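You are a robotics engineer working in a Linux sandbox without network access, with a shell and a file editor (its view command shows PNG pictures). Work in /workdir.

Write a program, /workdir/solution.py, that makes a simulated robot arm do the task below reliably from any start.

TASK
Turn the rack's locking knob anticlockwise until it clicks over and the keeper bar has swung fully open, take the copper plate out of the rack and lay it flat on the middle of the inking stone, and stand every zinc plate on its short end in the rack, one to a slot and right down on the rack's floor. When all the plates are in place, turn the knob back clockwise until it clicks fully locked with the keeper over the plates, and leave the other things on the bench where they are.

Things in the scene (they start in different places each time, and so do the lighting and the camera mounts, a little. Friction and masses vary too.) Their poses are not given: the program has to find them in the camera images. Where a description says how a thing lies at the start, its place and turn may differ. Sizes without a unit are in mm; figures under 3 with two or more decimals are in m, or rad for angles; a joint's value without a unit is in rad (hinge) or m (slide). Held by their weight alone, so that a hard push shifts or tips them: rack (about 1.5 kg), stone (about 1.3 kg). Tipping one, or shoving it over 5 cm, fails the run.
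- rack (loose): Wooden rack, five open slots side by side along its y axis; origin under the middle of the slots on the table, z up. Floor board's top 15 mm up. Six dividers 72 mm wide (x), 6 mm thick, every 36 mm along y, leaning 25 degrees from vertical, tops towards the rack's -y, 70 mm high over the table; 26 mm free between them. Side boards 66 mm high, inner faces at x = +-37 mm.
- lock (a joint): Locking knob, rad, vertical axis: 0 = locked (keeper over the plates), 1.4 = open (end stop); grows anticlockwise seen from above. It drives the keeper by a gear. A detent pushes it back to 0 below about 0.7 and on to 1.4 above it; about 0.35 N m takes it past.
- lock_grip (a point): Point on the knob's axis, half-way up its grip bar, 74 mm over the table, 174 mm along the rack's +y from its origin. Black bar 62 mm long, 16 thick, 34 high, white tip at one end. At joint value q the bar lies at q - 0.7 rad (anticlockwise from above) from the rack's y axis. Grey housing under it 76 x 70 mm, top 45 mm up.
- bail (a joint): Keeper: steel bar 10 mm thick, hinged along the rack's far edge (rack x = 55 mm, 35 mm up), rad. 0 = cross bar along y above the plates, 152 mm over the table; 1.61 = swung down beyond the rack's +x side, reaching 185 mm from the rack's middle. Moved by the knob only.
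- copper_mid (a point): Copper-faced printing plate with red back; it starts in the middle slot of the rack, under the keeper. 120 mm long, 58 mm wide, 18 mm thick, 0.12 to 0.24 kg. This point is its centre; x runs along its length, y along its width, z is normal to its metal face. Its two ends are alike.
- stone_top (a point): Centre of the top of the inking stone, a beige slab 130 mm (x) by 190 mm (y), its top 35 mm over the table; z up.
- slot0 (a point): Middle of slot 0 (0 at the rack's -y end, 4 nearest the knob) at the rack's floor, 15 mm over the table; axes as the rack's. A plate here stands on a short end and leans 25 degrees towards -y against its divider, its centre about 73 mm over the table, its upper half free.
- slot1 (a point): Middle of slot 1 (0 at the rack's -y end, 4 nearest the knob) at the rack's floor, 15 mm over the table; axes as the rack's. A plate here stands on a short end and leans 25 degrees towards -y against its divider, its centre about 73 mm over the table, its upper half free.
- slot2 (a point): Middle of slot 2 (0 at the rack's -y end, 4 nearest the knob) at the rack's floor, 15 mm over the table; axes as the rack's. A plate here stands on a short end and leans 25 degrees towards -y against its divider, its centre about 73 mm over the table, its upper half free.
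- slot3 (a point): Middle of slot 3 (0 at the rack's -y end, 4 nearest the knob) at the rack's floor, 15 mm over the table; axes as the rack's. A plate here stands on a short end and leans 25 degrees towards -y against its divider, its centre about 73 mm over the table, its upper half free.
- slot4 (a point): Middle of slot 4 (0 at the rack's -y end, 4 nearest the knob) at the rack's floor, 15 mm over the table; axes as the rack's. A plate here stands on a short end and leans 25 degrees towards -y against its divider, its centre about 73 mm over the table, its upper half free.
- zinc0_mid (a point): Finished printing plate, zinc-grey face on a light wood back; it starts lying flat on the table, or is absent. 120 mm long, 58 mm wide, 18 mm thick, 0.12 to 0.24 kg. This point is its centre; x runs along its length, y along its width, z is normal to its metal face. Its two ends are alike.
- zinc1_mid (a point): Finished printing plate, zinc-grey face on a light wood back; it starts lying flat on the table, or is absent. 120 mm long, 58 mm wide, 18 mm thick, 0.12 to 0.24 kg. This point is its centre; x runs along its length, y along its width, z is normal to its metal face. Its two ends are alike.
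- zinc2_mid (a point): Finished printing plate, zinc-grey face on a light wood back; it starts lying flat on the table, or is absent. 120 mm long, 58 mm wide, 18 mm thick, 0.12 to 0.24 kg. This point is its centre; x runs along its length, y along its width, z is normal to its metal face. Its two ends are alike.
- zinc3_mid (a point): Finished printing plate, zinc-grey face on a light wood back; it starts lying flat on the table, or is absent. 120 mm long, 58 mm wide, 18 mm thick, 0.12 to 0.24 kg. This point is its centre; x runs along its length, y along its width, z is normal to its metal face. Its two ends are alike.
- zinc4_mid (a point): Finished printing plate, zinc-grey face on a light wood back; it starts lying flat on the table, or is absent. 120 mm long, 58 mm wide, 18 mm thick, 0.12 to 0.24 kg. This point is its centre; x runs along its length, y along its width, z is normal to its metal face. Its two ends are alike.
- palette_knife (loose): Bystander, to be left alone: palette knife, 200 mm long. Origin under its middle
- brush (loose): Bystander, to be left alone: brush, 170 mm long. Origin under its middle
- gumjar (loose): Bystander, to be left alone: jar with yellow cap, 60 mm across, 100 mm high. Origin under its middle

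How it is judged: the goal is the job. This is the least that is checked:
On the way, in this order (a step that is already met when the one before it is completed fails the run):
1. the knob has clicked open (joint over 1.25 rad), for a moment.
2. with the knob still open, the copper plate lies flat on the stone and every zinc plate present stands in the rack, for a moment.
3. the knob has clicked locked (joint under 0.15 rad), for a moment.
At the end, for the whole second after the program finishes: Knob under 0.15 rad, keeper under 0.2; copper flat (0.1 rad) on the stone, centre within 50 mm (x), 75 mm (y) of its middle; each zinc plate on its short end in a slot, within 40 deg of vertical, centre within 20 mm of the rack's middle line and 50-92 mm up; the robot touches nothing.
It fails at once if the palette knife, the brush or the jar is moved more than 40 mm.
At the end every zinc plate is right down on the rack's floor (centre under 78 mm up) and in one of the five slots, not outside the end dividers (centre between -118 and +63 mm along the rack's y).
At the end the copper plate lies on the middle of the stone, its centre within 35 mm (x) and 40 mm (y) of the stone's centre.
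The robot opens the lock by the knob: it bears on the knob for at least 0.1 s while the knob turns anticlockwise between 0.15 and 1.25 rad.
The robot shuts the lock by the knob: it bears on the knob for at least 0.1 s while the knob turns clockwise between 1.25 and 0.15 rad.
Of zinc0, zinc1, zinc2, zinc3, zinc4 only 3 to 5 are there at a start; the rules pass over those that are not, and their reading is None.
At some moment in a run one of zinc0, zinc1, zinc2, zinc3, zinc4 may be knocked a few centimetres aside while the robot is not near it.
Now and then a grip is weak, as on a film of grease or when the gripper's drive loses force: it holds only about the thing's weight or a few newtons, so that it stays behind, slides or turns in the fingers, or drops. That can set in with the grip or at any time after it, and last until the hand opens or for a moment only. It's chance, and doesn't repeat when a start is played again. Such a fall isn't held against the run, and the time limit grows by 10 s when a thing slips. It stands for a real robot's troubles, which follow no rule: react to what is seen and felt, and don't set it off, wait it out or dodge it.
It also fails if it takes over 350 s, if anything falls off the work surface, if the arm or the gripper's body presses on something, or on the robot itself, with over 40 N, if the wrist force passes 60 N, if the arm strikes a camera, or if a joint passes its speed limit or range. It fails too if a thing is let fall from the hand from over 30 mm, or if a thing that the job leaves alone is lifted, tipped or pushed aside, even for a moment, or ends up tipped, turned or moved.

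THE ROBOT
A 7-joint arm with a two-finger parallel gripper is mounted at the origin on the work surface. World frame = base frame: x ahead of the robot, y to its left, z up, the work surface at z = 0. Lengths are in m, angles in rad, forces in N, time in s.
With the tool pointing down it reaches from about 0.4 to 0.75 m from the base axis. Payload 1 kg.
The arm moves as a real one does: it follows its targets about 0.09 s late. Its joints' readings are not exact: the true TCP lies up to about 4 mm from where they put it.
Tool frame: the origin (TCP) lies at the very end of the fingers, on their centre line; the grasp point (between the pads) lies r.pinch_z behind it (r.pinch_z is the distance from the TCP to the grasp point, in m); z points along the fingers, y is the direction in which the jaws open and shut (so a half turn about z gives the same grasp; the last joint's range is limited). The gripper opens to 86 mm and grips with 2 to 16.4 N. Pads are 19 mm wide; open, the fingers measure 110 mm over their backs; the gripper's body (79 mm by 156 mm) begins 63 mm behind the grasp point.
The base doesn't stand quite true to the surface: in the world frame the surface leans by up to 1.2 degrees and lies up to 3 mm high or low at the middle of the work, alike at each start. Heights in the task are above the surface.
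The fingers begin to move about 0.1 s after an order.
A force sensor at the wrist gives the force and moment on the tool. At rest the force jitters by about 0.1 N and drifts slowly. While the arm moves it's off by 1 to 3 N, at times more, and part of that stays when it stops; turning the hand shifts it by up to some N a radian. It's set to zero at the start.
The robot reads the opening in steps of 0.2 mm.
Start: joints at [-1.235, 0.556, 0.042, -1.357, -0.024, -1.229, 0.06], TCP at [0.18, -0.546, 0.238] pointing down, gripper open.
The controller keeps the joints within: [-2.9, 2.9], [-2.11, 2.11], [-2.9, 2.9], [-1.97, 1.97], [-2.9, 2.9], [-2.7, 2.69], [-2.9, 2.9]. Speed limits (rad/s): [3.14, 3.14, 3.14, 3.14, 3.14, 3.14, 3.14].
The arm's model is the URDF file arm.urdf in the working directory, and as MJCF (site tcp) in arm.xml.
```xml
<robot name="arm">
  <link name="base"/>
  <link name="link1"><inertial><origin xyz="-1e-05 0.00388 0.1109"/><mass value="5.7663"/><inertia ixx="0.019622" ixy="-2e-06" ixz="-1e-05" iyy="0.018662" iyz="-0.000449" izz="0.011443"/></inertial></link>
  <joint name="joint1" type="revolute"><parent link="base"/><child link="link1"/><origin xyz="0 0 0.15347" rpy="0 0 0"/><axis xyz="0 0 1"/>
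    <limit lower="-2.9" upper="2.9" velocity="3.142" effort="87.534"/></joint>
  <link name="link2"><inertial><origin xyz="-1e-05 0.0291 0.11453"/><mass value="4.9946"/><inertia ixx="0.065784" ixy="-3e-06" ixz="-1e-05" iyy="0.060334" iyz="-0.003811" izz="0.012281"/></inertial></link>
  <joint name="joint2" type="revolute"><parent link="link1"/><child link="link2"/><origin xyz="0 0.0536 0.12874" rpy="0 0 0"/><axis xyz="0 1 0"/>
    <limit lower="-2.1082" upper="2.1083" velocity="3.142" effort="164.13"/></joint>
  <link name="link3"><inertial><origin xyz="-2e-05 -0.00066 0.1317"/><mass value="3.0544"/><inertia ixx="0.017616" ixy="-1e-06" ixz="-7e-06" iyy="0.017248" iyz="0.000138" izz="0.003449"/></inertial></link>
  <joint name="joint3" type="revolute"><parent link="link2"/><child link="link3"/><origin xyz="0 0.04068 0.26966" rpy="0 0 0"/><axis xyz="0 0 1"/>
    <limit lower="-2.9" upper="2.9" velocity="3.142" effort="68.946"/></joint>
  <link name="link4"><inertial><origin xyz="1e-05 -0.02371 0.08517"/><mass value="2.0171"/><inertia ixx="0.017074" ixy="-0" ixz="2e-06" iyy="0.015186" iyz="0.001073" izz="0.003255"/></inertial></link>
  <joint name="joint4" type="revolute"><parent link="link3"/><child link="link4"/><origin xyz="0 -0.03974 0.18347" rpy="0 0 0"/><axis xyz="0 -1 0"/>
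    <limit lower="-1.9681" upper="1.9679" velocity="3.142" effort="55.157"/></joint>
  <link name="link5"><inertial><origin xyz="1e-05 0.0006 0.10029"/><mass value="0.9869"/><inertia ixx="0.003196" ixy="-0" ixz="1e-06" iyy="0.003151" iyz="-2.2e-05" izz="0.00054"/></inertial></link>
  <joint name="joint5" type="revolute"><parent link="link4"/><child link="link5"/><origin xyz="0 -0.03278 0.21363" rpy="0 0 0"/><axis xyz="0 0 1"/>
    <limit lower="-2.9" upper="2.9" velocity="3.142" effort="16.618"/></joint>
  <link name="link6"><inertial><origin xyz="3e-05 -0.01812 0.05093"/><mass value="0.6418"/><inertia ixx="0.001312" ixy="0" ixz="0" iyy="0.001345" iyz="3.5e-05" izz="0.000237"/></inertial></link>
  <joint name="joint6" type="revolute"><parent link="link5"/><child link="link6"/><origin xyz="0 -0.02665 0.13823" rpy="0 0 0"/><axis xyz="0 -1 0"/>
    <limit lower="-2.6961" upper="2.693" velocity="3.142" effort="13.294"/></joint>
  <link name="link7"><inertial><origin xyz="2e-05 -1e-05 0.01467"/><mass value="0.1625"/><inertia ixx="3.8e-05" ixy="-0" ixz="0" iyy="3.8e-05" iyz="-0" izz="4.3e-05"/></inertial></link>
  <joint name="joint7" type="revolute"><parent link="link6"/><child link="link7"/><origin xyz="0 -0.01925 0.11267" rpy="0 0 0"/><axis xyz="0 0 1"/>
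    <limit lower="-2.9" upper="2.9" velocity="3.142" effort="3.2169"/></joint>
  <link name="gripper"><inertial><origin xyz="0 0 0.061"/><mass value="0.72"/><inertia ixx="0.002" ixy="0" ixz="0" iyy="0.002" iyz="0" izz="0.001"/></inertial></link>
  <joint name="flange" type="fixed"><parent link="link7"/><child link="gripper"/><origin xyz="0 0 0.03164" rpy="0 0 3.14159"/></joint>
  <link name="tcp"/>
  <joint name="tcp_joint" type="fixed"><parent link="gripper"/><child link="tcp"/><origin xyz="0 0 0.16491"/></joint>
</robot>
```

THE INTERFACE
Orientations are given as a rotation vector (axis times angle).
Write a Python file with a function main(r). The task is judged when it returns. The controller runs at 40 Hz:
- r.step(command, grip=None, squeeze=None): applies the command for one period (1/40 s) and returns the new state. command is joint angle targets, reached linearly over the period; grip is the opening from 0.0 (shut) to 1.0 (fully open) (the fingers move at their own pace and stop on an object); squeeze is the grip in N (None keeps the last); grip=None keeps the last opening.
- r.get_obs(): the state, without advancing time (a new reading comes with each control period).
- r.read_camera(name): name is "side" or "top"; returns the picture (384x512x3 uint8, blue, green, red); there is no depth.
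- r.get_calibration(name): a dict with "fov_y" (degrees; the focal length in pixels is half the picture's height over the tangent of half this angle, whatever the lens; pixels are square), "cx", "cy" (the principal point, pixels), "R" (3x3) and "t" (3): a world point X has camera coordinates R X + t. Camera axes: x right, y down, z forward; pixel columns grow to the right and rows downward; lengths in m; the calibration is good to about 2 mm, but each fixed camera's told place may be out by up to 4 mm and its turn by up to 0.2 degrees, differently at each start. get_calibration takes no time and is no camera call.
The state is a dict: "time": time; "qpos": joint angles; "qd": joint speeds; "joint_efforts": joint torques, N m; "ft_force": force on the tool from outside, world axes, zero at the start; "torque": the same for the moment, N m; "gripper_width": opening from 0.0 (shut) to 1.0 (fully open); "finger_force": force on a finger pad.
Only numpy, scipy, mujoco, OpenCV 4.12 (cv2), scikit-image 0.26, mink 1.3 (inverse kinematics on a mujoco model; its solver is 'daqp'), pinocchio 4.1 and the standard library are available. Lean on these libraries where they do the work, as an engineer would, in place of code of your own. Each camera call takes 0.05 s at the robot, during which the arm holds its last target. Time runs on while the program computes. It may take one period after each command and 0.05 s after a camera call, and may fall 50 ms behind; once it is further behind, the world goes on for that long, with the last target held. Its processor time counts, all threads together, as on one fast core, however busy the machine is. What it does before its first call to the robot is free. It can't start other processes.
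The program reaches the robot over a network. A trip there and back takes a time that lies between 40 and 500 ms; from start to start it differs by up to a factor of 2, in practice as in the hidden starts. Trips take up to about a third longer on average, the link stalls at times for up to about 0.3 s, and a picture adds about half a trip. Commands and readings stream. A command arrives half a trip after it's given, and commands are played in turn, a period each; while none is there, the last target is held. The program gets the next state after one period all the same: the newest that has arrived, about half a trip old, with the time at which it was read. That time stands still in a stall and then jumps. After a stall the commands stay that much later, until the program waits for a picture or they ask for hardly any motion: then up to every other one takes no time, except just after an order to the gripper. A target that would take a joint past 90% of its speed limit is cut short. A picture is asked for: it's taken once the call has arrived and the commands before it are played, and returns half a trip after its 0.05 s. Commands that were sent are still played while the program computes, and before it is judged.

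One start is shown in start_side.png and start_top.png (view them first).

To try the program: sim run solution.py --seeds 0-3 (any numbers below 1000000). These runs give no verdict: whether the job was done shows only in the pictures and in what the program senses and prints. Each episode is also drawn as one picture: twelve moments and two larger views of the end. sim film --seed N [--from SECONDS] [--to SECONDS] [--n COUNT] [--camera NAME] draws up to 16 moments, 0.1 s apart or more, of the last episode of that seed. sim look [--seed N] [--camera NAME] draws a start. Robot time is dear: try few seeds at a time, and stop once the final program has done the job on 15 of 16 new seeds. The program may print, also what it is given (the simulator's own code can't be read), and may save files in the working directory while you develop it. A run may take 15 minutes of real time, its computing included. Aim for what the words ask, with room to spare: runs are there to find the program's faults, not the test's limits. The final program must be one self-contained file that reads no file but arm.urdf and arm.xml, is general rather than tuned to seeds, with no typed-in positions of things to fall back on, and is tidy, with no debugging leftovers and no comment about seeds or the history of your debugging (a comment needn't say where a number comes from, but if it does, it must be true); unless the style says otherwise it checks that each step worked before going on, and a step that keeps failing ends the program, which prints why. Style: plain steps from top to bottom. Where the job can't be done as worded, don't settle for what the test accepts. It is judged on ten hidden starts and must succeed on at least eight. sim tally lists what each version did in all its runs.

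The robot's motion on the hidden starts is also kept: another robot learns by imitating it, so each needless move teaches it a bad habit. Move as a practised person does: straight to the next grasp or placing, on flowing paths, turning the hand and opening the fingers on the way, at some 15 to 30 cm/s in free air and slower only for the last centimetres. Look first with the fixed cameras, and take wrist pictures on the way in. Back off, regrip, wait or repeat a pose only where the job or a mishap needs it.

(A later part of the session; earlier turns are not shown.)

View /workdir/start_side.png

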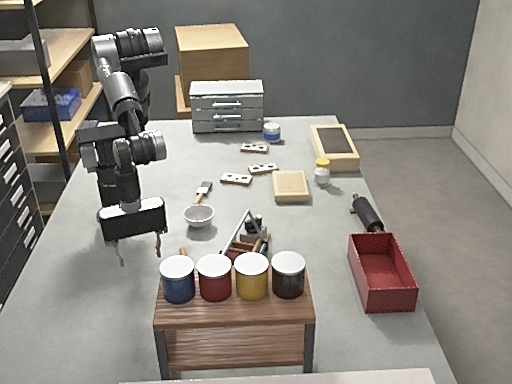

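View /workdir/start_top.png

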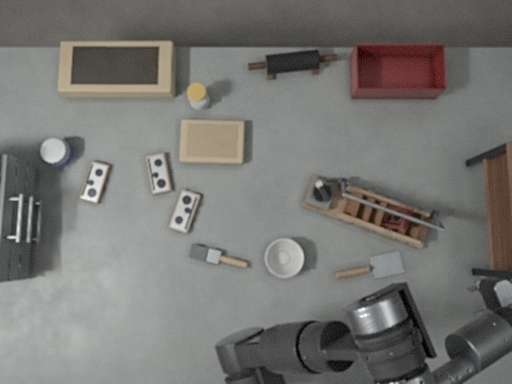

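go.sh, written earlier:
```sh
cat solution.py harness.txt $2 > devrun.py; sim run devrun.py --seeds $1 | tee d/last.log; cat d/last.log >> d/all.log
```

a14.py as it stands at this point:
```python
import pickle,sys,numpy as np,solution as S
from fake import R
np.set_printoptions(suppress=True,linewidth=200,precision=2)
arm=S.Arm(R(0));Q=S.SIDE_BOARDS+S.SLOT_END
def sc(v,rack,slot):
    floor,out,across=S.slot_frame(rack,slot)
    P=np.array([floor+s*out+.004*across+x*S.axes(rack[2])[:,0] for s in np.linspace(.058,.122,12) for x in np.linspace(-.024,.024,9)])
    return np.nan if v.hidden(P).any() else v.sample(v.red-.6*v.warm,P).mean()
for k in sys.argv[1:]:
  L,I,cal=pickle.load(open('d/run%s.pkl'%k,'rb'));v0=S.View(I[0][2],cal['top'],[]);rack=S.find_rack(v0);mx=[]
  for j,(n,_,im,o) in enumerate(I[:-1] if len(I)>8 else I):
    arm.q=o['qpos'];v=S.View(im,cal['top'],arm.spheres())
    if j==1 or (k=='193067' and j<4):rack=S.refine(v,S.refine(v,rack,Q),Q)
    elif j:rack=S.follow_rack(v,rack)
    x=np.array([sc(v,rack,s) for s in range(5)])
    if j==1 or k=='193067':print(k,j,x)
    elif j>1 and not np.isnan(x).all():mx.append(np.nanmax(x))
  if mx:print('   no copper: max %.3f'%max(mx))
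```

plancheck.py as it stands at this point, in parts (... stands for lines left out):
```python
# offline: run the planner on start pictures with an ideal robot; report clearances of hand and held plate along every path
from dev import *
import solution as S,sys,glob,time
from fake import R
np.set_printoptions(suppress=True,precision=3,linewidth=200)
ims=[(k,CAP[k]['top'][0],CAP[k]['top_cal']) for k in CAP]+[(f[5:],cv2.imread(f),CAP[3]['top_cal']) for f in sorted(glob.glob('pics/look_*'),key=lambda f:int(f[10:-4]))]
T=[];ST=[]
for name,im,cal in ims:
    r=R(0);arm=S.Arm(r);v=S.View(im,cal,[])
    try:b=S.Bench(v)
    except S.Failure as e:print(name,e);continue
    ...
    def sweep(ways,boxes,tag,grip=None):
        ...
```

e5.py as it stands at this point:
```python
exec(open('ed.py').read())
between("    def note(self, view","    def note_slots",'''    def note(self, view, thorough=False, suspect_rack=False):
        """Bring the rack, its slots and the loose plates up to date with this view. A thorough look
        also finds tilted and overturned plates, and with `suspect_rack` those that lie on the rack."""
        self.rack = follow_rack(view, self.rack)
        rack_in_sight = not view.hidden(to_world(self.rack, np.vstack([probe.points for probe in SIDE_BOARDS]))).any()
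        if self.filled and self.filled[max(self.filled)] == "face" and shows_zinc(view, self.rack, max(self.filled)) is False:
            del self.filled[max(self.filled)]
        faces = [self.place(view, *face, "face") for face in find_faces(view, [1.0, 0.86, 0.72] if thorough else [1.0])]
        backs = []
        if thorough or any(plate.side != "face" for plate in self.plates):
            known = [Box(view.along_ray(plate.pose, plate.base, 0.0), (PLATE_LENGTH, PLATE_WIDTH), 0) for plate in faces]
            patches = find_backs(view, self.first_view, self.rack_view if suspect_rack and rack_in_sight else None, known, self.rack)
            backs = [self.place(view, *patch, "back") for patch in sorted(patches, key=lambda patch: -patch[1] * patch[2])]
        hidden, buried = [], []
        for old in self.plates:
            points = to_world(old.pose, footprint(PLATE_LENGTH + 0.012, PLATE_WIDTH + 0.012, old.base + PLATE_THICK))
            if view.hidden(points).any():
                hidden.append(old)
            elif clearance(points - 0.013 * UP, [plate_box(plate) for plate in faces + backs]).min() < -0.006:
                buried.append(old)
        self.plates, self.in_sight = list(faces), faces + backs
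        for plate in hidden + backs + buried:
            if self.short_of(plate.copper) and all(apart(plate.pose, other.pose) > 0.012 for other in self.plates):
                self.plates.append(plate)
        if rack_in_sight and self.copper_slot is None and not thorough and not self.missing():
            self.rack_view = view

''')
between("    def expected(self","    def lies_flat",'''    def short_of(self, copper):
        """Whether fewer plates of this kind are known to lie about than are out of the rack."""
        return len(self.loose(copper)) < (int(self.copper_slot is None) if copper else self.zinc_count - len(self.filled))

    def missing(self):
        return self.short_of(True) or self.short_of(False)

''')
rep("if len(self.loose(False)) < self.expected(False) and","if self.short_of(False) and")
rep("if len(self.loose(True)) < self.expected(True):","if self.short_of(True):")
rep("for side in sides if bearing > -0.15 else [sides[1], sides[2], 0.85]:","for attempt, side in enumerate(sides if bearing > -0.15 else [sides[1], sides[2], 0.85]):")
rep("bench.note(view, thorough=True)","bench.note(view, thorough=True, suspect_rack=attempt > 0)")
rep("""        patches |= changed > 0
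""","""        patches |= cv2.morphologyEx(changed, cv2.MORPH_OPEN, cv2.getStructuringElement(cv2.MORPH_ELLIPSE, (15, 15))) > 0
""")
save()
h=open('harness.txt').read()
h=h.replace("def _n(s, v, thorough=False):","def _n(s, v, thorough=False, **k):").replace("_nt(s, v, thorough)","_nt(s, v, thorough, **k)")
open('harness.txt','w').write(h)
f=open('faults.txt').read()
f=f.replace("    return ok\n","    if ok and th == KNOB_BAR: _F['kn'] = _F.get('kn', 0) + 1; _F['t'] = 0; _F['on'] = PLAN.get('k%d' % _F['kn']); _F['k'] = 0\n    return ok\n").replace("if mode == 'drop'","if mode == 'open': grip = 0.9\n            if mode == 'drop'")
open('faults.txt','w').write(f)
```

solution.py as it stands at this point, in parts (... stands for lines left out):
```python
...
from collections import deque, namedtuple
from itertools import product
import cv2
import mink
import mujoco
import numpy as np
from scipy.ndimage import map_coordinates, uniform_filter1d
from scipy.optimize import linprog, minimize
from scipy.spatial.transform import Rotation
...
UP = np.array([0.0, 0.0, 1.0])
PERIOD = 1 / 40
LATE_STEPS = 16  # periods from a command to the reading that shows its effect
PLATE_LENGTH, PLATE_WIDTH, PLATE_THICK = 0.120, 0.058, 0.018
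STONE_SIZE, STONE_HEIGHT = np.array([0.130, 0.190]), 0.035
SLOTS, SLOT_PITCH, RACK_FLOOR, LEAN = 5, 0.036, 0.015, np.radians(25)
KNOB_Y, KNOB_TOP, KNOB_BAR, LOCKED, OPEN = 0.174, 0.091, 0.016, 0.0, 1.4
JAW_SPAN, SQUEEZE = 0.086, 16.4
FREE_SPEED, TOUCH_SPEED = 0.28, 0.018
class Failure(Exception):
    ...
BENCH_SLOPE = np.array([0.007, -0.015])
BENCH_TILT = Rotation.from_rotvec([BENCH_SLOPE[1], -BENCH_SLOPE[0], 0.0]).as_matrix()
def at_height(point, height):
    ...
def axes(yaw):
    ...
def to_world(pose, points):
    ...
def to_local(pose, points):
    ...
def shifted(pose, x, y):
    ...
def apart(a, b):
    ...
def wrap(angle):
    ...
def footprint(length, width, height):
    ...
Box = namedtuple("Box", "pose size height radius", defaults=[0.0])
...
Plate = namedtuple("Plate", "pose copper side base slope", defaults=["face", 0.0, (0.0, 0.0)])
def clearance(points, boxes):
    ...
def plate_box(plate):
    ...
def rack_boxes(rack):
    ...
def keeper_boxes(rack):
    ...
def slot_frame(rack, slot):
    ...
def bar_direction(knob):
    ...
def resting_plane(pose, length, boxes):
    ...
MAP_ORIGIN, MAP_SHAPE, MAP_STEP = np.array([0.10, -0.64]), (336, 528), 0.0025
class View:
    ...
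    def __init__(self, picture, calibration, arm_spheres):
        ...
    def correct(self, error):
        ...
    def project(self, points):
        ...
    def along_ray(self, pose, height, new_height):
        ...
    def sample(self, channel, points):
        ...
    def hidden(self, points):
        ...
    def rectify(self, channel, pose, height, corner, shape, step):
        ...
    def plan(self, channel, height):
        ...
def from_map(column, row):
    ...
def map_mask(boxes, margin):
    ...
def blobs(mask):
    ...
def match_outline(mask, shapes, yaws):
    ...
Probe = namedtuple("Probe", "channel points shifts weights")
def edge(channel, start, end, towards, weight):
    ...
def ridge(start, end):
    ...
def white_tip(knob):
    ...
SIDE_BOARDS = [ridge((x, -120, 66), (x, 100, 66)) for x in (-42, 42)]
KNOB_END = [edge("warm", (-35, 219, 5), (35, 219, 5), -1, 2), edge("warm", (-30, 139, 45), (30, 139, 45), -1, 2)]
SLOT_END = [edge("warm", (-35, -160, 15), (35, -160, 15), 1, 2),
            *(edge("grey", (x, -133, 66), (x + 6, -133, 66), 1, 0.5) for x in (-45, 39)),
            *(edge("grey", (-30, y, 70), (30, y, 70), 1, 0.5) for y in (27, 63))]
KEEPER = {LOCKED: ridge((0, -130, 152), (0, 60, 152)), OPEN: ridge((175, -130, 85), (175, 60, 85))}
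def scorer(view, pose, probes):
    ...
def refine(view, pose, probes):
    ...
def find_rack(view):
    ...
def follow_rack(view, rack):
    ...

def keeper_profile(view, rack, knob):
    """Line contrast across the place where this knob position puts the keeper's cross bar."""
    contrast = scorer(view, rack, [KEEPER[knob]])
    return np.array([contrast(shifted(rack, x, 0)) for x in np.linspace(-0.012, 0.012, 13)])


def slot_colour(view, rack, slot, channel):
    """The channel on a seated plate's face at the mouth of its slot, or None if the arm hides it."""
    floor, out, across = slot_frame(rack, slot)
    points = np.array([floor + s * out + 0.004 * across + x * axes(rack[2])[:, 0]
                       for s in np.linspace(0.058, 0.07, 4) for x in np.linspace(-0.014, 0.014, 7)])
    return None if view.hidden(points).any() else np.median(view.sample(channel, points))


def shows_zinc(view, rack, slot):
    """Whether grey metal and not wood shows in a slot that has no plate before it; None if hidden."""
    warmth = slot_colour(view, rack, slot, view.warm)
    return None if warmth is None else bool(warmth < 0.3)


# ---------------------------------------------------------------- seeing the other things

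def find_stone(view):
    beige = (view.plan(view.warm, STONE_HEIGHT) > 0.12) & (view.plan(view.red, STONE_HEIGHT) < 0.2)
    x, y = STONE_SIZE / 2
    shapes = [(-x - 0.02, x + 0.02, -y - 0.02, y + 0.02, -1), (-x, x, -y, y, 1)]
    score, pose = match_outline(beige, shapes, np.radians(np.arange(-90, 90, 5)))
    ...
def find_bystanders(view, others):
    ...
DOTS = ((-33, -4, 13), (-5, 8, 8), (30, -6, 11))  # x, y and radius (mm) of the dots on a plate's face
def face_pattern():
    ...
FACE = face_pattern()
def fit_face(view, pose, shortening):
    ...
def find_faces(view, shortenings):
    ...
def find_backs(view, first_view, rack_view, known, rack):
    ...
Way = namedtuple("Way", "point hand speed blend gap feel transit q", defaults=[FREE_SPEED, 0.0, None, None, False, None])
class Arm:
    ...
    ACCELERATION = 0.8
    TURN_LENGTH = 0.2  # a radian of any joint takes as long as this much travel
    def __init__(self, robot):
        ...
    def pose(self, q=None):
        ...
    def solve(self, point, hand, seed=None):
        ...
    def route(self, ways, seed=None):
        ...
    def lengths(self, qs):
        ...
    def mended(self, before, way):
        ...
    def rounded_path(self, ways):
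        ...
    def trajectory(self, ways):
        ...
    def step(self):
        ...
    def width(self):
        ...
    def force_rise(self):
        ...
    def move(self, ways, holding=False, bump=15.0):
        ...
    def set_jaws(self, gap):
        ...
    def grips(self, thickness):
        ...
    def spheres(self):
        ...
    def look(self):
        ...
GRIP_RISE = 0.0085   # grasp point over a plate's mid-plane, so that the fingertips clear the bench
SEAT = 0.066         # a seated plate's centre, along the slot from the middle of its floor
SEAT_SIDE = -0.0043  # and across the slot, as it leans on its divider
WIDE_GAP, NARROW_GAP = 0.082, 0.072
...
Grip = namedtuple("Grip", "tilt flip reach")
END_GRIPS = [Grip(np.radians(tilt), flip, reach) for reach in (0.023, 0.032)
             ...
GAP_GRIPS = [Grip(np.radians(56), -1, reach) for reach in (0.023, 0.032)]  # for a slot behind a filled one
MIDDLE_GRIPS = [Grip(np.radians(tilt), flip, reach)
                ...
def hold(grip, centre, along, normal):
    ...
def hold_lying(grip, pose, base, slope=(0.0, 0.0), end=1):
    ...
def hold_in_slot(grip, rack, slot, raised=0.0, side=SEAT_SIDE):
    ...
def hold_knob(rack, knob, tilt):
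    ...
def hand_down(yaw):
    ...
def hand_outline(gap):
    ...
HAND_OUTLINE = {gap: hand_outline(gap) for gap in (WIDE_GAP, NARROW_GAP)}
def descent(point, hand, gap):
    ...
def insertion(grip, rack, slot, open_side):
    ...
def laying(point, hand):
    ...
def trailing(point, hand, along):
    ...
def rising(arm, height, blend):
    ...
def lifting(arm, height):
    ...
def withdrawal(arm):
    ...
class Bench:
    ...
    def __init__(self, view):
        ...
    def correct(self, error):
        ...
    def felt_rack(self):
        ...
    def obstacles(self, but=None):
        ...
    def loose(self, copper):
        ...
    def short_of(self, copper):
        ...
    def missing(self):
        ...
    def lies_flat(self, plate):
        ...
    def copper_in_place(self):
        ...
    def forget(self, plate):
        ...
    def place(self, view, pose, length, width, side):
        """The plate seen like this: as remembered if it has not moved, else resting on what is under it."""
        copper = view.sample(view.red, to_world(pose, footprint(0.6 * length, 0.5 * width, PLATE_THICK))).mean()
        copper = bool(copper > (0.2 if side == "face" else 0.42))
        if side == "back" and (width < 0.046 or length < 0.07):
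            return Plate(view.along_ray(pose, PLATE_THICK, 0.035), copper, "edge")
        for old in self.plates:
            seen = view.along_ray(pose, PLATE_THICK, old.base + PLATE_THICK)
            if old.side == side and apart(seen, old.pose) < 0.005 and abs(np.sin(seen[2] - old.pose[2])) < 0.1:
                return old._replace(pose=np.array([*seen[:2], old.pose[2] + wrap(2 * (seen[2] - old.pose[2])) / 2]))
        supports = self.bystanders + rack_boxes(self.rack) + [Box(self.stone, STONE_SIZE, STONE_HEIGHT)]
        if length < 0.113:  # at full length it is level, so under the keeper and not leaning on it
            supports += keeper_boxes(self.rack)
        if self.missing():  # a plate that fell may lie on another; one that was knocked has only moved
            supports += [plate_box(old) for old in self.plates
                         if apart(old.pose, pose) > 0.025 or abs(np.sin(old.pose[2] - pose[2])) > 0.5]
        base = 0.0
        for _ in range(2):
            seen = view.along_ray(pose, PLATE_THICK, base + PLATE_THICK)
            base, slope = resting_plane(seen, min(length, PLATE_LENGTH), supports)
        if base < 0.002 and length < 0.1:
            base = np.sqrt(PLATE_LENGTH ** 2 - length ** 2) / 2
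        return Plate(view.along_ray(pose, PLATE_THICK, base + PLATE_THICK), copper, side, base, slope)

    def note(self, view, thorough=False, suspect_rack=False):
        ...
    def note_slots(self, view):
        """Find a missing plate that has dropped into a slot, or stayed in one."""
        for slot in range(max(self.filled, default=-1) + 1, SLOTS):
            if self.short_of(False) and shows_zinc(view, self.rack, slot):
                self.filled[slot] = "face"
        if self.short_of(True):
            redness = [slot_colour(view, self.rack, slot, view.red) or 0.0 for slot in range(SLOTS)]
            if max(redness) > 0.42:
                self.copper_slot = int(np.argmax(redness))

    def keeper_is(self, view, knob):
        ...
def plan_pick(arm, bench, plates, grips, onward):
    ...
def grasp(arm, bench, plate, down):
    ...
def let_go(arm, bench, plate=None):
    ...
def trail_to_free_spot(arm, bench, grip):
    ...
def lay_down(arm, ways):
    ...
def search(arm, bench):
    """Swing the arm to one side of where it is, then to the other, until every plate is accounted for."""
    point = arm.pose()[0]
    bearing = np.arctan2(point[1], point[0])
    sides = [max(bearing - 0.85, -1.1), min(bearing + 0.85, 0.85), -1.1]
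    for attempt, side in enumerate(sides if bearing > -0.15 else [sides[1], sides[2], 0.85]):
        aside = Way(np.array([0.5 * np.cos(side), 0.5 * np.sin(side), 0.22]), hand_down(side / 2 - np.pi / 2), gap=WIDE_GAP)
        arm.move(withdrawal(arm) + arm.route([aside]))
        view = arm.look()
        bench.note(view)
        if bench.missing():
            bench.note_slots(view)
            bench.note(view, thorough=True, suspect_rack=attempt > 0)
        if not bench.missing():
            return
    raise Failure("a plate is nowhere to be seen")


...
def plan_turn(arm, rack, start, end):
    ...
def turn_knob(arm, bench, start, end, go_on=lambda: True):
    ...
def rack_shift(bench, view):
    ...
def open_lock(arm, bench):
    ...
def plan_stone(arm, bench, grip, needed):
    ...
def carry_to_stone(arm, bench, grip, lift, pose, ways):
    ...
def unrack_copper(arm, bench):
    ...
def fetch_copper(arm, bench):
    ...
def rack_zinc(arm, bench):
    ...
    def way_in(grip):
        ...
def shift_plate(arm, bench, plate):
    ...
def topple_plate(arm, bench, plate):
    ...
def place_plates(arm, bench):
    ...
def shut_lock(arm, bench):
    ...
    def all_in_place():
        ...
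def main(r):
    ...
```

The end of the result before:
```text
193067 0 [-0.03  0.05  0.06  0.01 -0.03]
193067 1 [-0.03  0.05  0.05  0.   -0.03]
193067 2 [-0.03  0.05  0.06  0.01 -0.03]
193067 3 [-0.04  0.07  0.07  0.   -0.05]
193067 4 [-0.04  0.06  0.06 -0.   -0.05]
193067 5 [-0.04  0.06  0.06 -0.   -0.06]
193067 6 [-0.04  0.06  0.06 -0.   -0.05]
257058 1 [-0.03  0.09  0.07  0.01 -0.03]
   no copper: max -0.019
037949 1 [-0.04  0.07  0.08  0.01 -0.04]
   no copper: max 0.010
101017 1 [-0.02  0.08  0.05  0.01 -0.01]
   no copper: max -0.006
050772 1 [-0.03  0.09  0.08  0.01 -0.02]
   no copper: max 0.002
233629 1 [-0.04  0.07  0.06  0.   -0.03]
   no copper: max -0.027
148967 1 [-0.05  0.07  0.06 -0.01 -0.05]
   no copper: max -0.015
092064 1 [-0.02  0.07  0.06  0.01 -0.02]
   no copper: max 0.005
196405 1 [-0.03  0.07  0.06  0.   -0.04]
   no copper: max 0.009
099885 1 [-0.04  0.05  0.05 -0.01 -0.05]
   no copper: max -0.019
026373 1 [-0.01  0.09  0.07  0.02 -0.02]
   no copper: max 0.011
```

```bash
cd /workdir && cat > e6.py <<'E'
exec(open('ed.py').read())
between("def slot_colour","# ---------------------------------------------------------------- seeing the other",'''def slot_colours(view, rack, slot, channel, top):
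    """The channel on a seated plate's face from the slot's mouth up to `top`, or None if the arm hides it."""
    floor, out, across = slot_frame(rack, slot)
    points = np.array([floor + s * out + 0.004 * across + x * axes(rack[2])[:, 0]
                       for s in np.arange(0.058, top, 0.004) for x in np.linspace(-0.016, 0.016, 7)])
    return None if view.hidden(points).any() else view.sample(channel, points)


def shows_zinc(view, rack, slot):
    """Whether grey metal and not wood shows in a slot that has no plate before it; None if hidden."""
    warmth = slot_colours(view, rack, slot, view.warm, 0.072)
    return None if warmth is None else bool(np.median(warmth) < 0.3)


def shows_copper(view, rack, slot):
    """Whether something redder than wood shows in a slot that has no plate before it."""
    redness = slot_colours(view, rack, slot, view.red - 0.6 * view.warm, 0.105)
    return redness is not None and redness.mean() > 0.022


''')
rep("""            redness = [slot_colour(view, self.rack, slot, view.red) or 0.0 for slot in range(SLOTS)]
            if max(redness) > 0.42:
                self.copper_slot = int(np.argmax(redness))
""","""            self.copper_slot = max((slot for slot in range(SLOTS) if shows_copper(view, self.rack, slot)), default=None)
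""")
rep("        if self.missing():  # a plate that fell","        if self.short_of(copper):  # a plate that fell")
save()
s=open('a14.py').read()
i=s.index('    floor,out');j=s.index('for k in')
s=s[:i]+"    r=S.slot_colours(v,rack,slot,v.red-.6*v.warm,.105);return np.nan if r is None else r.mean()\n"+s[j:]
open('a14.py','w').write(s.replace('precision=2','precision=3'))
E
python e6.py; python a14.py 193067 257058 037949 101017 050772 233629 148967 092064 196405 099885 026373
```

```text
193067 0 [-0.023  0.081  0.047 -0.008 -0.024]
193067 1 [-0.036  0.095  0.048 -0.013 -0.035]
193067 2 [-0.023  0.078  0.048 -0.001 -0.022]
193067 3 [-0.046  0.115  0.062 -0.022 -0.049]
193067 4 [-0.047  0.106  0.056 -0.019 -0.048]
193067 5 [-0.047  0.099  0.056 -0.02  -0.056]
193067 6 [-0.046  0.1    0.057 -0.017 -0.049]
257058 1 [-0.03   0.145  0.047 -0.012 -0.023]
   no copper: max -0.011
037949 1 [-0.042  0.13   0.075 -0.013 -0.036]
   no copper: max 0.024
101017 1 [-0.007  0.11   0.04   0.004 -0.005]
   no copper: max -0.006
050772 1 [-0.023  0.148  0.072 -0.007 -0.012]
   no copper: max 0.011
233629 1 [-0.036  0.121  0.044 -0.016 -0.024]
   no copper: max -0.021
148967 1 [-0.045  0.113  0.043 -0.03  -0.046]
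   no copper: max -0.008
092064 1 [-0.017  0.11   0.047 -0.009 -0.013]
   no copper: max 0.011
196405 1 [-0.029  0.118  0.046 -0.023 -0.031]
   no copper: max 0.016
099885 1 [-0.044  0.086  0.034 -0.025 -0.044]
   no copper: max -0.011
026373 1 [-0.011  0.137  0.063 -0.001 -0.012]
   no copper: max 0.015
```

```bash
cd /workdir && cat > e7.py <<'E'
exec(open('ed.py').read())
rep('''def slot_colours(view, rack, slot, channel, top):
    """The channel on a seated plate's face from the slot's mouth up to `top`, or None if the arm hides it."""''','''def slot_colours(view, rack, slot, channel, bottom, top):
    """The channel on a seated plate's face between two distances from the floor, or None if the arm hides it."""''')
rep("np.arange(0.058, top, 0.004)","np.arange(bottom, top, 0.004)")
rep("view.warm, 0.072)","view.warm, 0.058, 0.072)")
between("def shows_copper","# ---------------------------------------------------------------- seeing the other",'''def find_copper_slot(view, rack):
    """The slot from which something much redder than wood stands out, or None."""
    tops = [slot_colours(view, rack, slot, view.red - 0.6 * view.warm, 0.095, 0.132) for slot in range(SLOTS)]
    redness = [0.0 if top is None else top.mean() for top in tops]
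    return int(np.argmax(redness)) if max(redness) > 0.055 else None


''')
rep("max((slot for slot in range(SLOTS) if shows_copper(view, self.rack, slot)), default=None)","find_copper_slot(view, self.rack)")
save()
E
python e7.py; sed -i 's/v.warm,.105)/v.warm,.095,.132)/' a14.py; python a14.py 193067 257058 037949 101017 050772 233629 148967 092064 196405 099885 026373
```

```text
193067 0 [-0.019  0.011  0.06   0.045 -0.023]
193067 1 [-0.022  0.003  0.064  0.042 -0.031]
193067 2 [-0.018  0.007  0.061  0.051 -0.021]
193067 3 [-0.03   0.002  0.087  0.054 -0.051]
193067 4 [-0.028  0.002  0.077  0.051 -0.053]
193067 5 [-0.029 -0.     0.071  0.054 -0.067]
193067 6 [-0.03  -0.     0.072  0.053 -0.053]
257058 1 [-0.034  0.019  0.088  0.035 -0.026]
   no copper: max -0.014
037949 1 [-0.035  0.003  0.094  0.056 -0.047]
   no copper: max 0.013
101017 1 [-0.04   0.029  0.064  0.035 -0.002]
   no copper: max -0.001
050772 1 [-0.033  0.008  0.092  0.046 -0.016]
   no copper: max -0.002
233629 1 [-0.04   0.007  0.077  0.036 -0.036]
   no copper: max -0.022
148967 1 [-0.041 -0.     0.068  0.034 -0.051]
   no copper: max -0.009
092064 1 [-0.022  0.017  0.067  0.034 -0.016]
   no copper: max 0.007
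196405 1 [-0.022  0.008  0.064  0.029 -0.049]
   no copper: max 0.010
099885 1 [-0.027 -0.009  0.058  0.025 -0.047]
   no copper: max -0.015
026373 1 [-0.011  0.04   0.083  0.053 -0.016]
   no copper: max 0.016
```

```bash
cd /workdir && sed -i 's/v.warm,.095,.132)/v.warm,.115,.148)/' a14.py; python a14.py 193067 257058 037949 101017 050772 233629 148967 092064 196405 099885 026373
```

```text
193067 0 [-0.002 -0.027  0.086  0.05  -0.011]
193067 1 [-0.001 -0.04   0.095  0.039 -0.011]
193067 2 [-0.    -0.03   0.087  0.05  -0.001]
193067 3 [-0.003 -0.059  0.127  0.065 -0.028]
193067 4 [-0.001 -0.059  0.119  0.059 -0.022]
193067 5 [-0.001 -0.059  0.11   0.059 -0.02 ]
193067 6 [-0.004 -0.058  0.11   0.06  -0.02 ]
257058 1 [-0.01  -0.032  0.162  0.045 -0.018]
   no copper: max -0.009
037949 1 [-0.01  -0.052  0.139  0.068 -0.027]
   no copper: max 0.014
101017 1 [-0.027  0.001  0.116  0.045 -0.001]
   no copper: max -0.006
050772 1 [-0.022 -0.028  0.156  0.063 -0.021]
   no copper: max -0.005
233629 1 [-0.012 -0.036  0.139  0.048 -0.024]
   no copper: max -0.011
148967 1 [-0.014 -0.046  0.127  0.046 -0.042]
   no copper: max -0.009
092064 1 [-0.011 -0.017  0.119  0.047 -0.014]
   no copper: max 0.009
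196405 1 [-0.008 -0.029  0.128  0.043 -0.032]
   no copper: max 0.015
099885 1 [-0.004 -0.048  0.098  0.035 -0.027]
   no copper: max -0.003
026373 1 [-0.002 -0.016  0.151  0.064 -0.007]
   no copper: max 0.015
```

```bash
cd /workdir && cat > e8.py <<'E'
exec(open('ed.py').read())
rep("view.warm, 0.095, 0.132)","view.warm, 0.115, 0.148)")
rep("The channel on a seated plate's face between two distances from the floor, or None if the arm hides it.","The channel in the plane of a seated plate's face, between two distances from the floor; None if hidden.")
rep("""        bench.note(view)
        if bench.missing():
            bench.note_slots(view)
            bench.note(view, thorough=True, suspect_rack=attempt > 0)
""","""        bench.note(view, thorough=True)
        bench.note_slots(view)
        if bench.missing() and attempt > 0:
            bench.note(view, thorough=True, suspect_rack=True)
""")
save()
E
python e8.py
cat > f4.txt <<'E'
PLAN = {'k2': ('weak', lambda t, p: True), 1: ('drop', lambda t, p: t > 0.25), 4: ('drop', lambda t, p: t > 1.5 and p[1] < -0.3 and p[2] < 0.215)}
E
cat faults.txt f4.txt > x.txt; sh go.sh 24 x.txt | sed 's/np.float64//g'
```

```text
seed 24: ran (92.12 s, 2.12 s of it while the program computed)
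  peaks (forces smoothed over 0.04 s; joint_speed as a share of its limit): {'wrist_N': 25.81, 'joint_speed': 0.45}
  printed:
    key 193067
    0.0 start [ 0.4736 -0.4146 -0.1255] [0.6912 0.0962 0.0873] 4
    5.9 opened [-2.1455  4.892   0.    ]
    8.5   unrack_copper done to end 0.0 
    9.4 FAULT drop [ 0.4684 -0.4569  0.1231]
    10.2   carry_to_stone slip to end 573.7 falter
    The copper plate slipped.
    10.5   lay_down lost to end 573.8 falter
    12.9   search done to end 0.0 
    12.9   note n 4 filled {} missing True cu None rack [0. 0. 0.]
    16.6   unrack_copper done to end 0.0 
    21.8   carry_to_stone touch to end 16.9 
    21.9 pick aim -1.7 P([0.413 0.266 0.289] Zn face 0.000 [0. 0.]) 40 1 0.023 0.082 room 0.058
    25.7   note P([0.691 0.096 1.671] Cu face 0.035 [-0. -0.]) n 5 filled {} missing False cu None rack [0. 0. 0.]
    33.3   rack_zinc touch to end 12.6 
    33.4   note P([ 0.45  -0.059  0.927] Zn face 0.000 [0. 0.]) n 4 filled {0: 'face'} missing False cu None rack [0. 0. 0.]
    33.4 pick aim -1.7 P([ 0.45  -0.059  0.927] Zn face 0.000 [0. 0.]) 32 1 0.023 0.082 room 0.014
    39.9 FAULT drop [ 0.4233 -0.3007  0.2131]
    40.6   rack_zinc slip to end 137.2 falter
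    A zinc plate slipped.
    41.0   lay_down lost to end 442.3 falter
    43.3   search done to end 0.0 
    43.3   note P([ 0.372 -0.315  1.363] Zn back 0.000 [0. 0.]) n 4 filled {0: 'face'} missing False cu None rack [0. 0. 0.]
    43.3 pick aim -1.7 P([ 0.618  0.366 -2.617] Zn face 0.000 [0. 0.]) 40 -1 0.023 0.082 room 0.071
    54.4   rack_zinc touch to end 20.2 
    54.5 pick aim -1.7 P([0.373 0.405 0.8  ] Zn face 0.000 [0. 0.]) 16 -1 0.023 0.082 room 0.120
    68.0   rack_zinc touch to end 19.2 
    68.1 pick aim -1.7 P([ 0.372 -0.315  1.363] Zn back 0.000 [0. 0.]) 16 1 0.023 0.082 room 0.002
    77.0   rack_zinc touch to end 14.6 
    81.0 FAULT weak [ 0.4858 -0.2277  0.0848]
    The knob has not clicked over.
    90.5   main done to end 0.0 
    Done: the copper plate is on the stone and 4 zinc plates are locked in the rack.
seed 24 drawn, picture: /workdir/pics/film_32_24.png
1 run
```

View /workdir/pics/film_32_24.png

```bash
cd /workdir && sim tally | tail -3; python -m pyflakes solution.py 2>&1 | head; python - <<'E'
import re
s=open('/workdir/solution.py').read()
names=set(re.findall(r'def (\w+)',s))|set(re.findall(r'\b([A-Z][A-Z_]{2,})\b',s))
print([n for n in names if len(re.findall(r'\b'+n+r'\b',s))<2]); print(max(len(l) for l in s.split('\n')), len(s.split('\n')))
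E
sed -n '/^def plan_pick/,$p' solution.py
```

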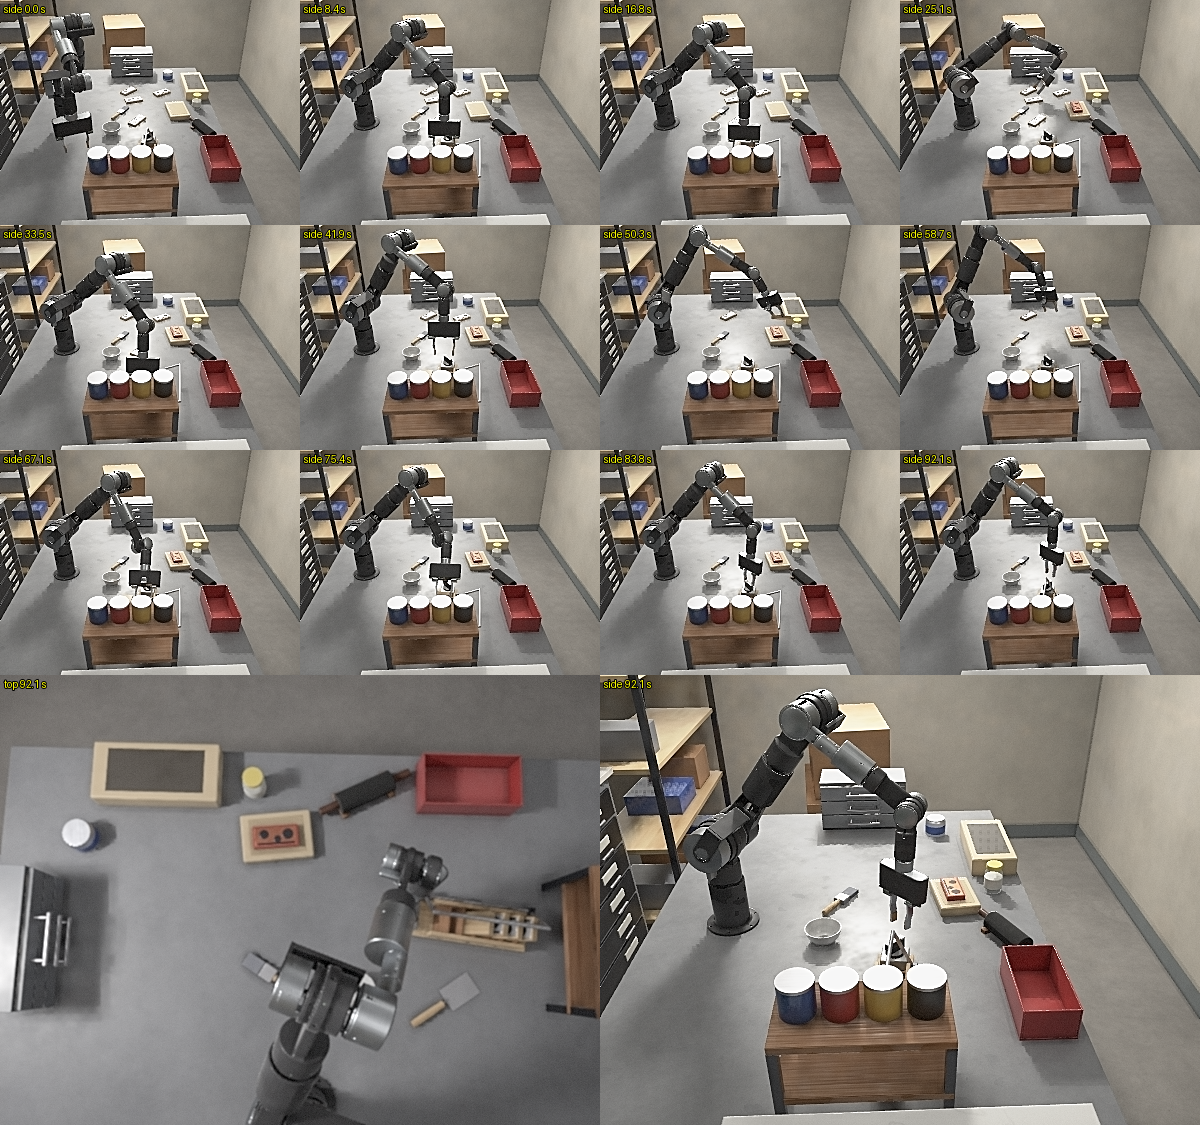

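```text
version 11, devrun.py: 1 runs, on seeds 24; peak wrist force 18 N, highest fall 3 mm, largest shift of a thing to be left alone 0 mm
version 12, devrun.py: 1 runs, on seeds 24; peak wrist force 26 N, highest fall 64 mm, largest shift of a thing to be left alone 0 mm
The program as it stands hasn't run.
['CHAIN_APPROX_SIMPLE', 'BORDER_REPLICATE', 'INTER_AREA', 'MORPH_CLOSE', 'TERM_CRITERIA_COUNT', 'MOTION_EUCLIDEAN', 'TERM_CRITERIA_EPS', 'MORPH_GRADIENT', 'HOUGH_GRADIENT_ALT', 'MORPH_TOPHAT', 'RETR_EXTERNAL', 'BORDER_CONSTANT', 'main']
135 1251
def plan_pick(arm, bench, plates, grips, onward):
    """The best grasp on one of the plates: clear of its neighbours, with little turning, and such that
    `onward(grip)` finds a way on. Returns the plate, the grip, the descent and that way on."""
    options = []
    for plate in plates:
        boxes = [box for box in bench.obstacles(plate) if apart(box.pose, plate.pose) < 0.42]
        choices = list(product((1, -1), grips, HAND_OUTLINE))
        holds = [hold_lying(grip, plate.pose, plate.base, plate.slope, end) for end, grip, _ in choices]
        rooms = clearance(np.array([point + HAND_OUTLINE[choice[2]] @ hand.T for choice, (point, hand) in zip(choices, holds)]), boxes)
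        unseen = all(plate is not other for other in bench.in_sight)
        for (end, grip, gap), (point, hand), room in zip(choices, holds, rooms.min(1)):
            turn = abs(wrap(plate.pose[2] + end * np.pi / 2))
            cost = (0.3 * turn + (turn > 2.3) + abs(grip.tilt - grips[0].tilt) + 0.6 * (grip.flip < 0)
                    + 0.5 * (grip.reach != grips[0].reach) + 0.6 * (gap < WIDE_GAP) + 3 * unseen
                    + 120 * max(0, 0.012 - room) + 300 * max(0, 0.003 - room))
            options.append((cost, plate, grip, descent(point, hand, gap)))
    best, best_cost, tried = None, np.inf, 0
    for cost, plate, grip, ways in sorted(options, key=lambda option: option[0]):
        if cost >= best_cost or tried == 16:
            break
        down = arm.route(ways)
        if down:
            tried += best is not None
            wrist_swing, travel = np.abs(down[-1].q - down[0].q)[[2, 4, 6]].max(), np.abs(down[-1].q - arm.q).max()
            cost += 2 * max(0, wrist_swing - 0.45) + 0.6 * max(0, travel - 2.2)
            way_on = cost < best_cost and onward(grip)
            if way_on:
                best, best_cost = (plate, grip, down, way_on), cost
    return best


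def grasp(arm, bench, plate, down):
    """Go down round the plate and shut the jaws; tells whether it is held."""
    arm.move(withdrawal(arm) + down)
    if np.linalg.norm(arm.pose()[0] - down[-1].point) < 0.007:
        arm.set_jaws(0.0)
        bench.note(arm.look())
        if arm.grips(PLATE_WIDTH):
            bench.forget(plate)
            return True
        arm.set_jaws(down[0].gap)
    print("The fingers missed a plate.")
    bench.forget(plate)
    return False


def let_go(arm, bench, plate=None):
    """Open the jaws and look over the bench meanwhile; `plate` is what should now lie there."""
    arm.set_jaws(0.078)
    bench.plates += [plate] if plate else []
    bench.note(arm.look())


def trail_to_free_spot(arm, bench, grip):
    """Ways that lay a held plate on the nearest roomy part of the bench."""
    here = arm.pose()[0]
    spots = np.mgrid[0.36:0.72:0.03, -0.12:0.46:0.03].reshape(2, -1).T
    options = []
    for yaw in np.radians([-90, -45, -135]):
        point, hand = hold_lying(grip, np.array([0, 0, yaw]), 0.0)
        needed = np.vstack([footprint(0.17, 0.11, 0.0) @ axes(yaw).T, point + HAND_OUTLINE[WIDE_GAP][::2] @ hand.T,
                            footprint(0.31, 0.09, 0.06) @ axes(yaw).T])
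        room = clearance(np.array([at_height(spot, 0.0) for spot in spots])[:, None] + needed, bench.obstacles()).min(1)
        options += [(apart(spot, here) + 0.1 * abs(yaw + np.pi / 2) + 30 * max(0, 0.015 - free), np.array([*spot, yaw]))
                    for spot, free in zip(spots, room)]
    for _, pose in sorted(options, key=lambda option: option[0])[:40]:
        ways = arm.route(trailing(*hold_lying(grip, pose, 0.0), axes(pose[2])[:, 0]))
        if ways:
            return ways
    return []


def lay_down(arm, ways):
    """Lay down a plate that sits askew in the fingers, and open them."""
    lift = lifting(arm, 0.19) if arm.pose()[0][2] < 0.07 else rising(arm, 0.19, 0.08)
    outcome = arm.move(lift + ways, holding=True)
    if outcome == "bump" and arm.pose()[0][2] > ways[1].point[2]:
        outcome = arm.move(rising(arm, 0.26, 0.05) + ways, holding=True)
    if outcome == "bump" and arm.pose()[0][2] > ways[1].point[2]:
        raise Failure("the way to lay a plate down is blocked")
    arm.set_jaws(WIDE_GAP)


def search(arm, bench):
    """Swing the arm to one side of where it is, then to the other, until every plate is accounted for."""
    point = arm.pose()[0]
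    bearing = np.arctan2(point[1], point[0])
    sides = [max(bearing - 0.85, -1.1), min(bearing + 0.85, 0.85), -1.1]
    for attempt, side in enumerate(sides if bearing > -0.15 else [sides[1], sides[2], 0.85]):
        aside = Way(np.array([0.5 * np.cos(side), 0.5 * np.sin(side), 0.22]), hand_down(side / 2 - np.pi / 2), gap=WIDE_GAP)
        arm.move(withdrawal(arm) + arm.route([aside]))
        view = arm.look()
        bench.note(view, thorough=True)
        bench.note_slots(view)
        if bench.missing() and attempt > 0:
            bench.note(view, thorough=True, suspect_rack=True)
        if not bench.missing():
            return
    raise Failure("a plate is nowhere to be seen")


# ---------------------------------------------------------------- the steps

def plan_turn(arm, rack, start, end):
    """Ways to the knob and round with it. Near the base the hand leans outwards to spare the elbow."""
    plans = []
    for tilts in np.radians([(5, 5), (8, -4), (12, -12), (18, -18)]):
        holds = [hold_knob(rack, knob, np.interp(knob, [LOCKED, OPEN], tilts)) for knob in np.linspace(start, end, 9)]
        point, hand = holds[0]
        ways = arm.route([Way(at_height(point, 0.21 if start == LOCKED else 0.16), hand, blend=0.06, gap=0.05),
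                          Way(point + 0.028 * UP, hand), Way(point, hand, 0.06, feel=UP),
                          *(Way(*turned, 0.22, 0.02) for turned in holds[1:])])
        if ways:
            plans.append((max(abs(way.q[2]) for way in ways), ways))
            if plans[-1][0] < 0.35:
                break
    if not plans:
        raise Failure("the knob is out of reach")
    ways = min(plans, key=lambda plan: plan[0])[1]
    return ways[:3], ways[3:]


def turn_knob(arm, bench, start, end, go_on=lambda: True):
    """Grasp the knob, turn it and let go, unless `go_on()` objects once the fingers are round it.

    Returns the view that shows the keeper in its new place, or None after an objection; and how far
    the hand stood off its path before and after the turn, or None if it did not hold throughout.
    """
    for attempt in range(4):
        reach, turn = plan_turn(arm, bench.rack, start, end)
        if arm.move(withdrawal(arm) + reach) == "done":
            arm.set_jaws(0.0)
            if not go_on():
                arm.set_jaws(0.045)
                return None, None
            if arm.grips(KNOB_BAR):
                before = arm.pose(arm.state["qpos"])[0] - reach[-1].point
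                held = arm.move(turn, bump=35.0) == "done" and not arm.faltered and attempt == 0
                arm.set_jaws(0.045)
                view = arm.look()
                if bench.keeper_is(view, end):
                    after = arm.pose(arm.robot.get_obs()["qpos"])[0] - turn[-1].point
                    return view, (before, after) if held else None
        print("The knob has not clicked over.")
        arm.set_jaws(0.05)
        arm.move(rising(arm, 0.21, 0.0))
        view = arm.look()
        if bench.keeper_is(view, end):
            return view, None
        bench.rack = bench.rack + rack_shift(bench, view)
    raise Failure("the knob will not click over")


def rack_shift(bench, view):
    """How far the rack has moved from its known pose, going by the end that a hand on the knob leaves in sight."""
    probes = SIDE_BOARDS + SLOT_END
    return refine(view, bench.rack, probes) - bench.rack


def open_lock(arm, bench):
    """Open the lock. The turn drags the knob onto the hand's axis, which shows the camera's error."""
    first_fit = rack_shift(bench, bench.first_view)
    view, offsets = turn_knob(arm, bench, LOCKED, OPEN)
    knob = to_world(bench.rack, [0, KNOB_Y, 0])
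    bench.rack = bench.rack + rack_shift(bench, view) - first_fit
    if offsets is not None:
        # The jaws centre the bar only across itself; the error along it turns with the hand.
        old_bar, new_bar = (axes(bench.rack[2]) @ bar_direction(angle) for angle in (LOCKED, OPEN))
        drag = to_world(bench.rack, [0, KNOB_Y, 0]) - knob - offsets[1] + (offsets[0] @ old_bar) * new_bar
        error = np.linalg.solve(np.eye(3) - np.outer(new_bar, old_bar), drag)
        arm.camera_error = np.clip(error, -0.007, 0.007) * [1, 1, 0]
        bench.correct(arm.camera_error)


def plan_stone(arm, bench, grip, needed):
    """A pose on the middle of the stone with this much room round the hand, and the ways to lay the copper there."""
    others = [box for box in bench.bystanders if box.height > STONE_HEIGHT] + rack_boxes(bench.rack) + keeper_boxes(bench.rack)
    for swing in (0, -0.35, 0.35, -0.7, 0.7, -1.05, 1.05):
        pose = np.array([*bench.stone[:2], bench.stone[2] - np.pi / 2 + swing])
        point, hand = hold_lying(grip, pose, STONE_HEIGHT)
        ways = clearance(point + HAND_OUTLINE[WIDE_GAP] @ hand.T, others).min() > needed and arm.route(laying(point, hand))
        if ways:
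            return pose, ways
    return None


def carry_to_stone(arm, bench, grip, lift, pose, ways):
    """Lay the held copper plate on the stone. Returns how much higher than planned it landed, or None."""
    outcome = arm.move(lift + ways, holding=True)
    point, hand = hold_lying(grip, pose, STONE_HEIGHT)
    miss = arm.pose()[0] - point
    if outcome in ("touch", "done") and np.linalg.norm(miss) < 0.015:
        let_go(arm, bench, Plate(pose, True, "face", STONE_HEIGHT))
        return miss[2]
    print("The copper plate slipped.")
    if outcome != "lost":
        lay_down(arm, arm.route(trailing(point, hand, axes(pose[2])[:, 0])) or trail_to_free_spot(arm, bench, grip))
    return None


def unrack_copper(arm, bench):
    """Draw the copper plate out of its slot and lay it on the stone.

    A hand that was off across the slot lands the plate high or low, which corrects the aim at the slots.
    """
    floor, out, across = slot_frame(bench.rack, bench.copper_slot)
    settle = Rotation.from_rotvec(np.radians(6) * axes(bench.rack[2])[:, 0])  # its foot slides to the far divider
    for needed, grip in product((0.018, 0.005), END_GRIPS[:6]):
        point, hand = hold(grip, floor + SEAT * out - 0.005 * across, settle.apply(out), settle.apply(across))
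        reach = arm.route([Way(point - 0.075 * hand[:, 2], hand, blend=0.04, gap=WIDE_GAP), Way(point - 0.03 * hand[:, 2], hand),
                           Way(point, hand, 0.06, feel=-hand[:, 2])])
        pull = reach and arm.route([Way(point + 0.035 * out, hand, 0.12), Way(point + 0.066 * out, hand, 0.15, 0.015),
                                    Way(point + 0.066 * out + 0.045 * UP + 0.02 * across, hand, blend=0.04)], reach[-1].q)
        way_on = pull and plan_stone(arm, bench, grip, needed)
        if way_on:
            break
    else:
        raise Failure("the copper plate or the stone is out of reach")
    arm.move(withdrawal(arm) + reach)
    bench.copper_slot = None
    if np.linalg.norm(arm.pose()[0] - point) > 0.007 or not arm.grips(PLATE_WIDTH):
        print("The fingers missed the copper plate.")
        arm.set_jaws(WIDE_GAP)
        return False
    landing = carry_to_stone(arm, bench, grip, pull, *way_on)
    if landing is not None and not arm.faltered:
        bench.aim = -np.clip(0.6 * landing, -0.003, 0.004)
    return landing is not None


def fetch_copper(arm, bench):
    """Bring a copper plate that lies anywhere else to the middle of the stone."""
    plan = plan_pick(arm, bench, bench.loose(True), MIDDLE_GRIPS, lambda grip: plan_stone(arm, bench, grip, 0.008))
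    if plan is None:
        raise Failure("the copper plate lies out of reach")
    plate, grip, down, way_on = plan
    return grasp(arm, bench, plate, down) and carry_to_stone(arm, bench, grip, lifting(arm, 0.165), *way_on) is not None


def rack_zinc(arm, bench):
    """Stand one zinc plate in a slot. Filling from the far end keeps the room over the next slot free."""
    free = [slot for slot in range(SLOTS) if slot not in bench.filled]
    ahead = [slot for slot in free if slot > max(bench.filled, default=-1)]
    if not free:
        raise Failure("there is no slot left for a plate")
    slot = (ahead or free)[0]

    def way_in(grip):
        return arm.route(insertion(grip, bench.felt_rack(), slot, bool(ahead)))

    plan = plan_pick(arm, bench, bench.loose(False), END_GRIPS if ahead else GAP_GRIPS, way_in)
    if plan is None:
        return shift_plate(arm, bench, bench.loose(False)[0])
    plate, grip, down, way_on = plan
    if not grasp(arm, bench, plate, down):
        return False
    outcome = arm.move(lifting(arm, 0.185) + (way_in(grip) or way_on), holding=True)
    point, hand = arm.pose()
    out = slot_frame(bench.rack, slot)[1]
    raised = (point - hold_in_slot(grip, bench.felt_rack(), slot)[0]) @ out
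    if outcome in ("touch", "done") and raised < 0.014:
        bench.filled[slot], bench.jammed = plate.side, False
        let_go(arm, bench)
        return True
    print("A zinc plate slipped." if outcome in ("slip", "lost") else "A zinc plate would not go into its slot.")
    if outcome in ("touch", "bump") and raised < 0.07:
        if bench.jammed:  # a fresh grip has not helped, so aim away from the divider that was hit
            bench.aim += 0.005 if raised > 0.054 else -0.005
        bench.jammed = True
        back_out = Way(point + ((0.09 if ahead else 0.15) - raised) * out, hand, 0.12)
        outcome = arm.move(arm.route([back_out], arm.q), holding=True)
    if outcome != "lost":
        lay_down(arm, trail_to_free_spot(arm, bench, grip))
    return False


def shift_plate(arm, bench, plate):
    """Move a plate that lies tilted, on something, or awkwardly, to a free part of the bench."""
    bench.forget(plate)
    plate = plate._replace(base=max(plate.base - 0.012 * bench.fumbles, 0.0))
    bench.plates.append(plate)
    plan = plan_pick(arm, bench, [plate], MIDDLE_GRIPS, lambda grip: True)
    if plan is None:
        raise Failure("a plate lies out of reach")
    _, grip, down, _ = plan
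    if grasp(arm, bench, plate, down):
        bench.fumbles = 0
        lay_down(arm, trail_to_free_spot(arm, bench, grip))
    else:
        bench.fumbles += 1
    return False


def topple_plate(arm, bench, plate):
    """Push over a plate that stands on an edge, towards the side with more room."""
    boxes = bench.obstacles(plate)
    room = {side: clearance(to_world(plate.pose, footprint(0.13, 0.06, 0.0) + [0, side * 0.045, 0]), boxes).min() for side in (1, -1)}
    for side, twist, tilt in product(sorted(room, key=room.get, reverse=True), (0, np.pi), (0, 0.4, -0.4)):
        hand = hand_down(plate.pose[2] + twist) @ Rotation.from_rotvec([0, tilt, 0]).as_matrix()
        start, end = (to_world(plate.pose, [0, side * y, 0.056]) for y in (-0.04, 0.025))
        ways = arm.route([Way(start + 0.09 * UP, hand, blend=0.04, gap=0.0), Way(start, hand, 0.1, feel=UP), Way(end, hand, 0.06)])
        if ways:
            arm.move(withdrawal(arm) + ways)
            bench.forget(plate)
            return False
    raise Failure("a plate stands on edge out of reach")


def place_plates(arm, bench):
    """Do the next thing that the plates need until all are in place, looking afresh after any mishap."""
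    for _ in range(bench.zinc_count + 12):
        stray = next((plate for plate in bench.plates if not bench.lies_flat(plate)), None)
        if stray and stray.side == "edge":
            went_well = topple_plate(arm, bench, stray)
        elif stray:
            went_well = shift_plate(arm, bench, stray)
        elif bench.copper_slot is not None:
            went_well = unrack_copper(arm, bench)
        elif bench.loose(True) and not bench.copper_in_place():
            went_well = fetch_copper(arm, bench)
        elif bench.loose(False):
            went_well = rack_zinc(arm, bench)
        elif bench.missing():
            went_well = False
        else:
            return
        if not went_well:
            search(arm, bench)
    raise Failure("the plates are not in place after many tries")


def shut_lock(arm, bench):
    """Lock the rack if the plates are seen to be in place; tells whether they were."""
    def all_in_place():
        bench.note(arm.look())
        return len(bench.filled) >= bench.zinc_count and not bench.loose(False) and bench.copper_in_place()

    view, _ = turn_knob(arm, bench, OPEN, LOCKED, all_in_place)
    return view is not None


def main(r):
    arm = Arm(r)
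    try:
        bench = Bench(arm.look())
        open_lock(arm, bench)
        for _ in range(3):
            place_plates(arm, bench)
            if shut_lock(arm, bench):
                break
        else:
            raise Failure("the plates do not stay in place")
        arm.move(rising(arm, 0.15, 0.0))
        print(f"Done: the copper plate is on the stone and {len(bench.filled)} zinc plates are locked in the rack.")
    except Failure as why:
        print(f"Stopped: {why}.")
```

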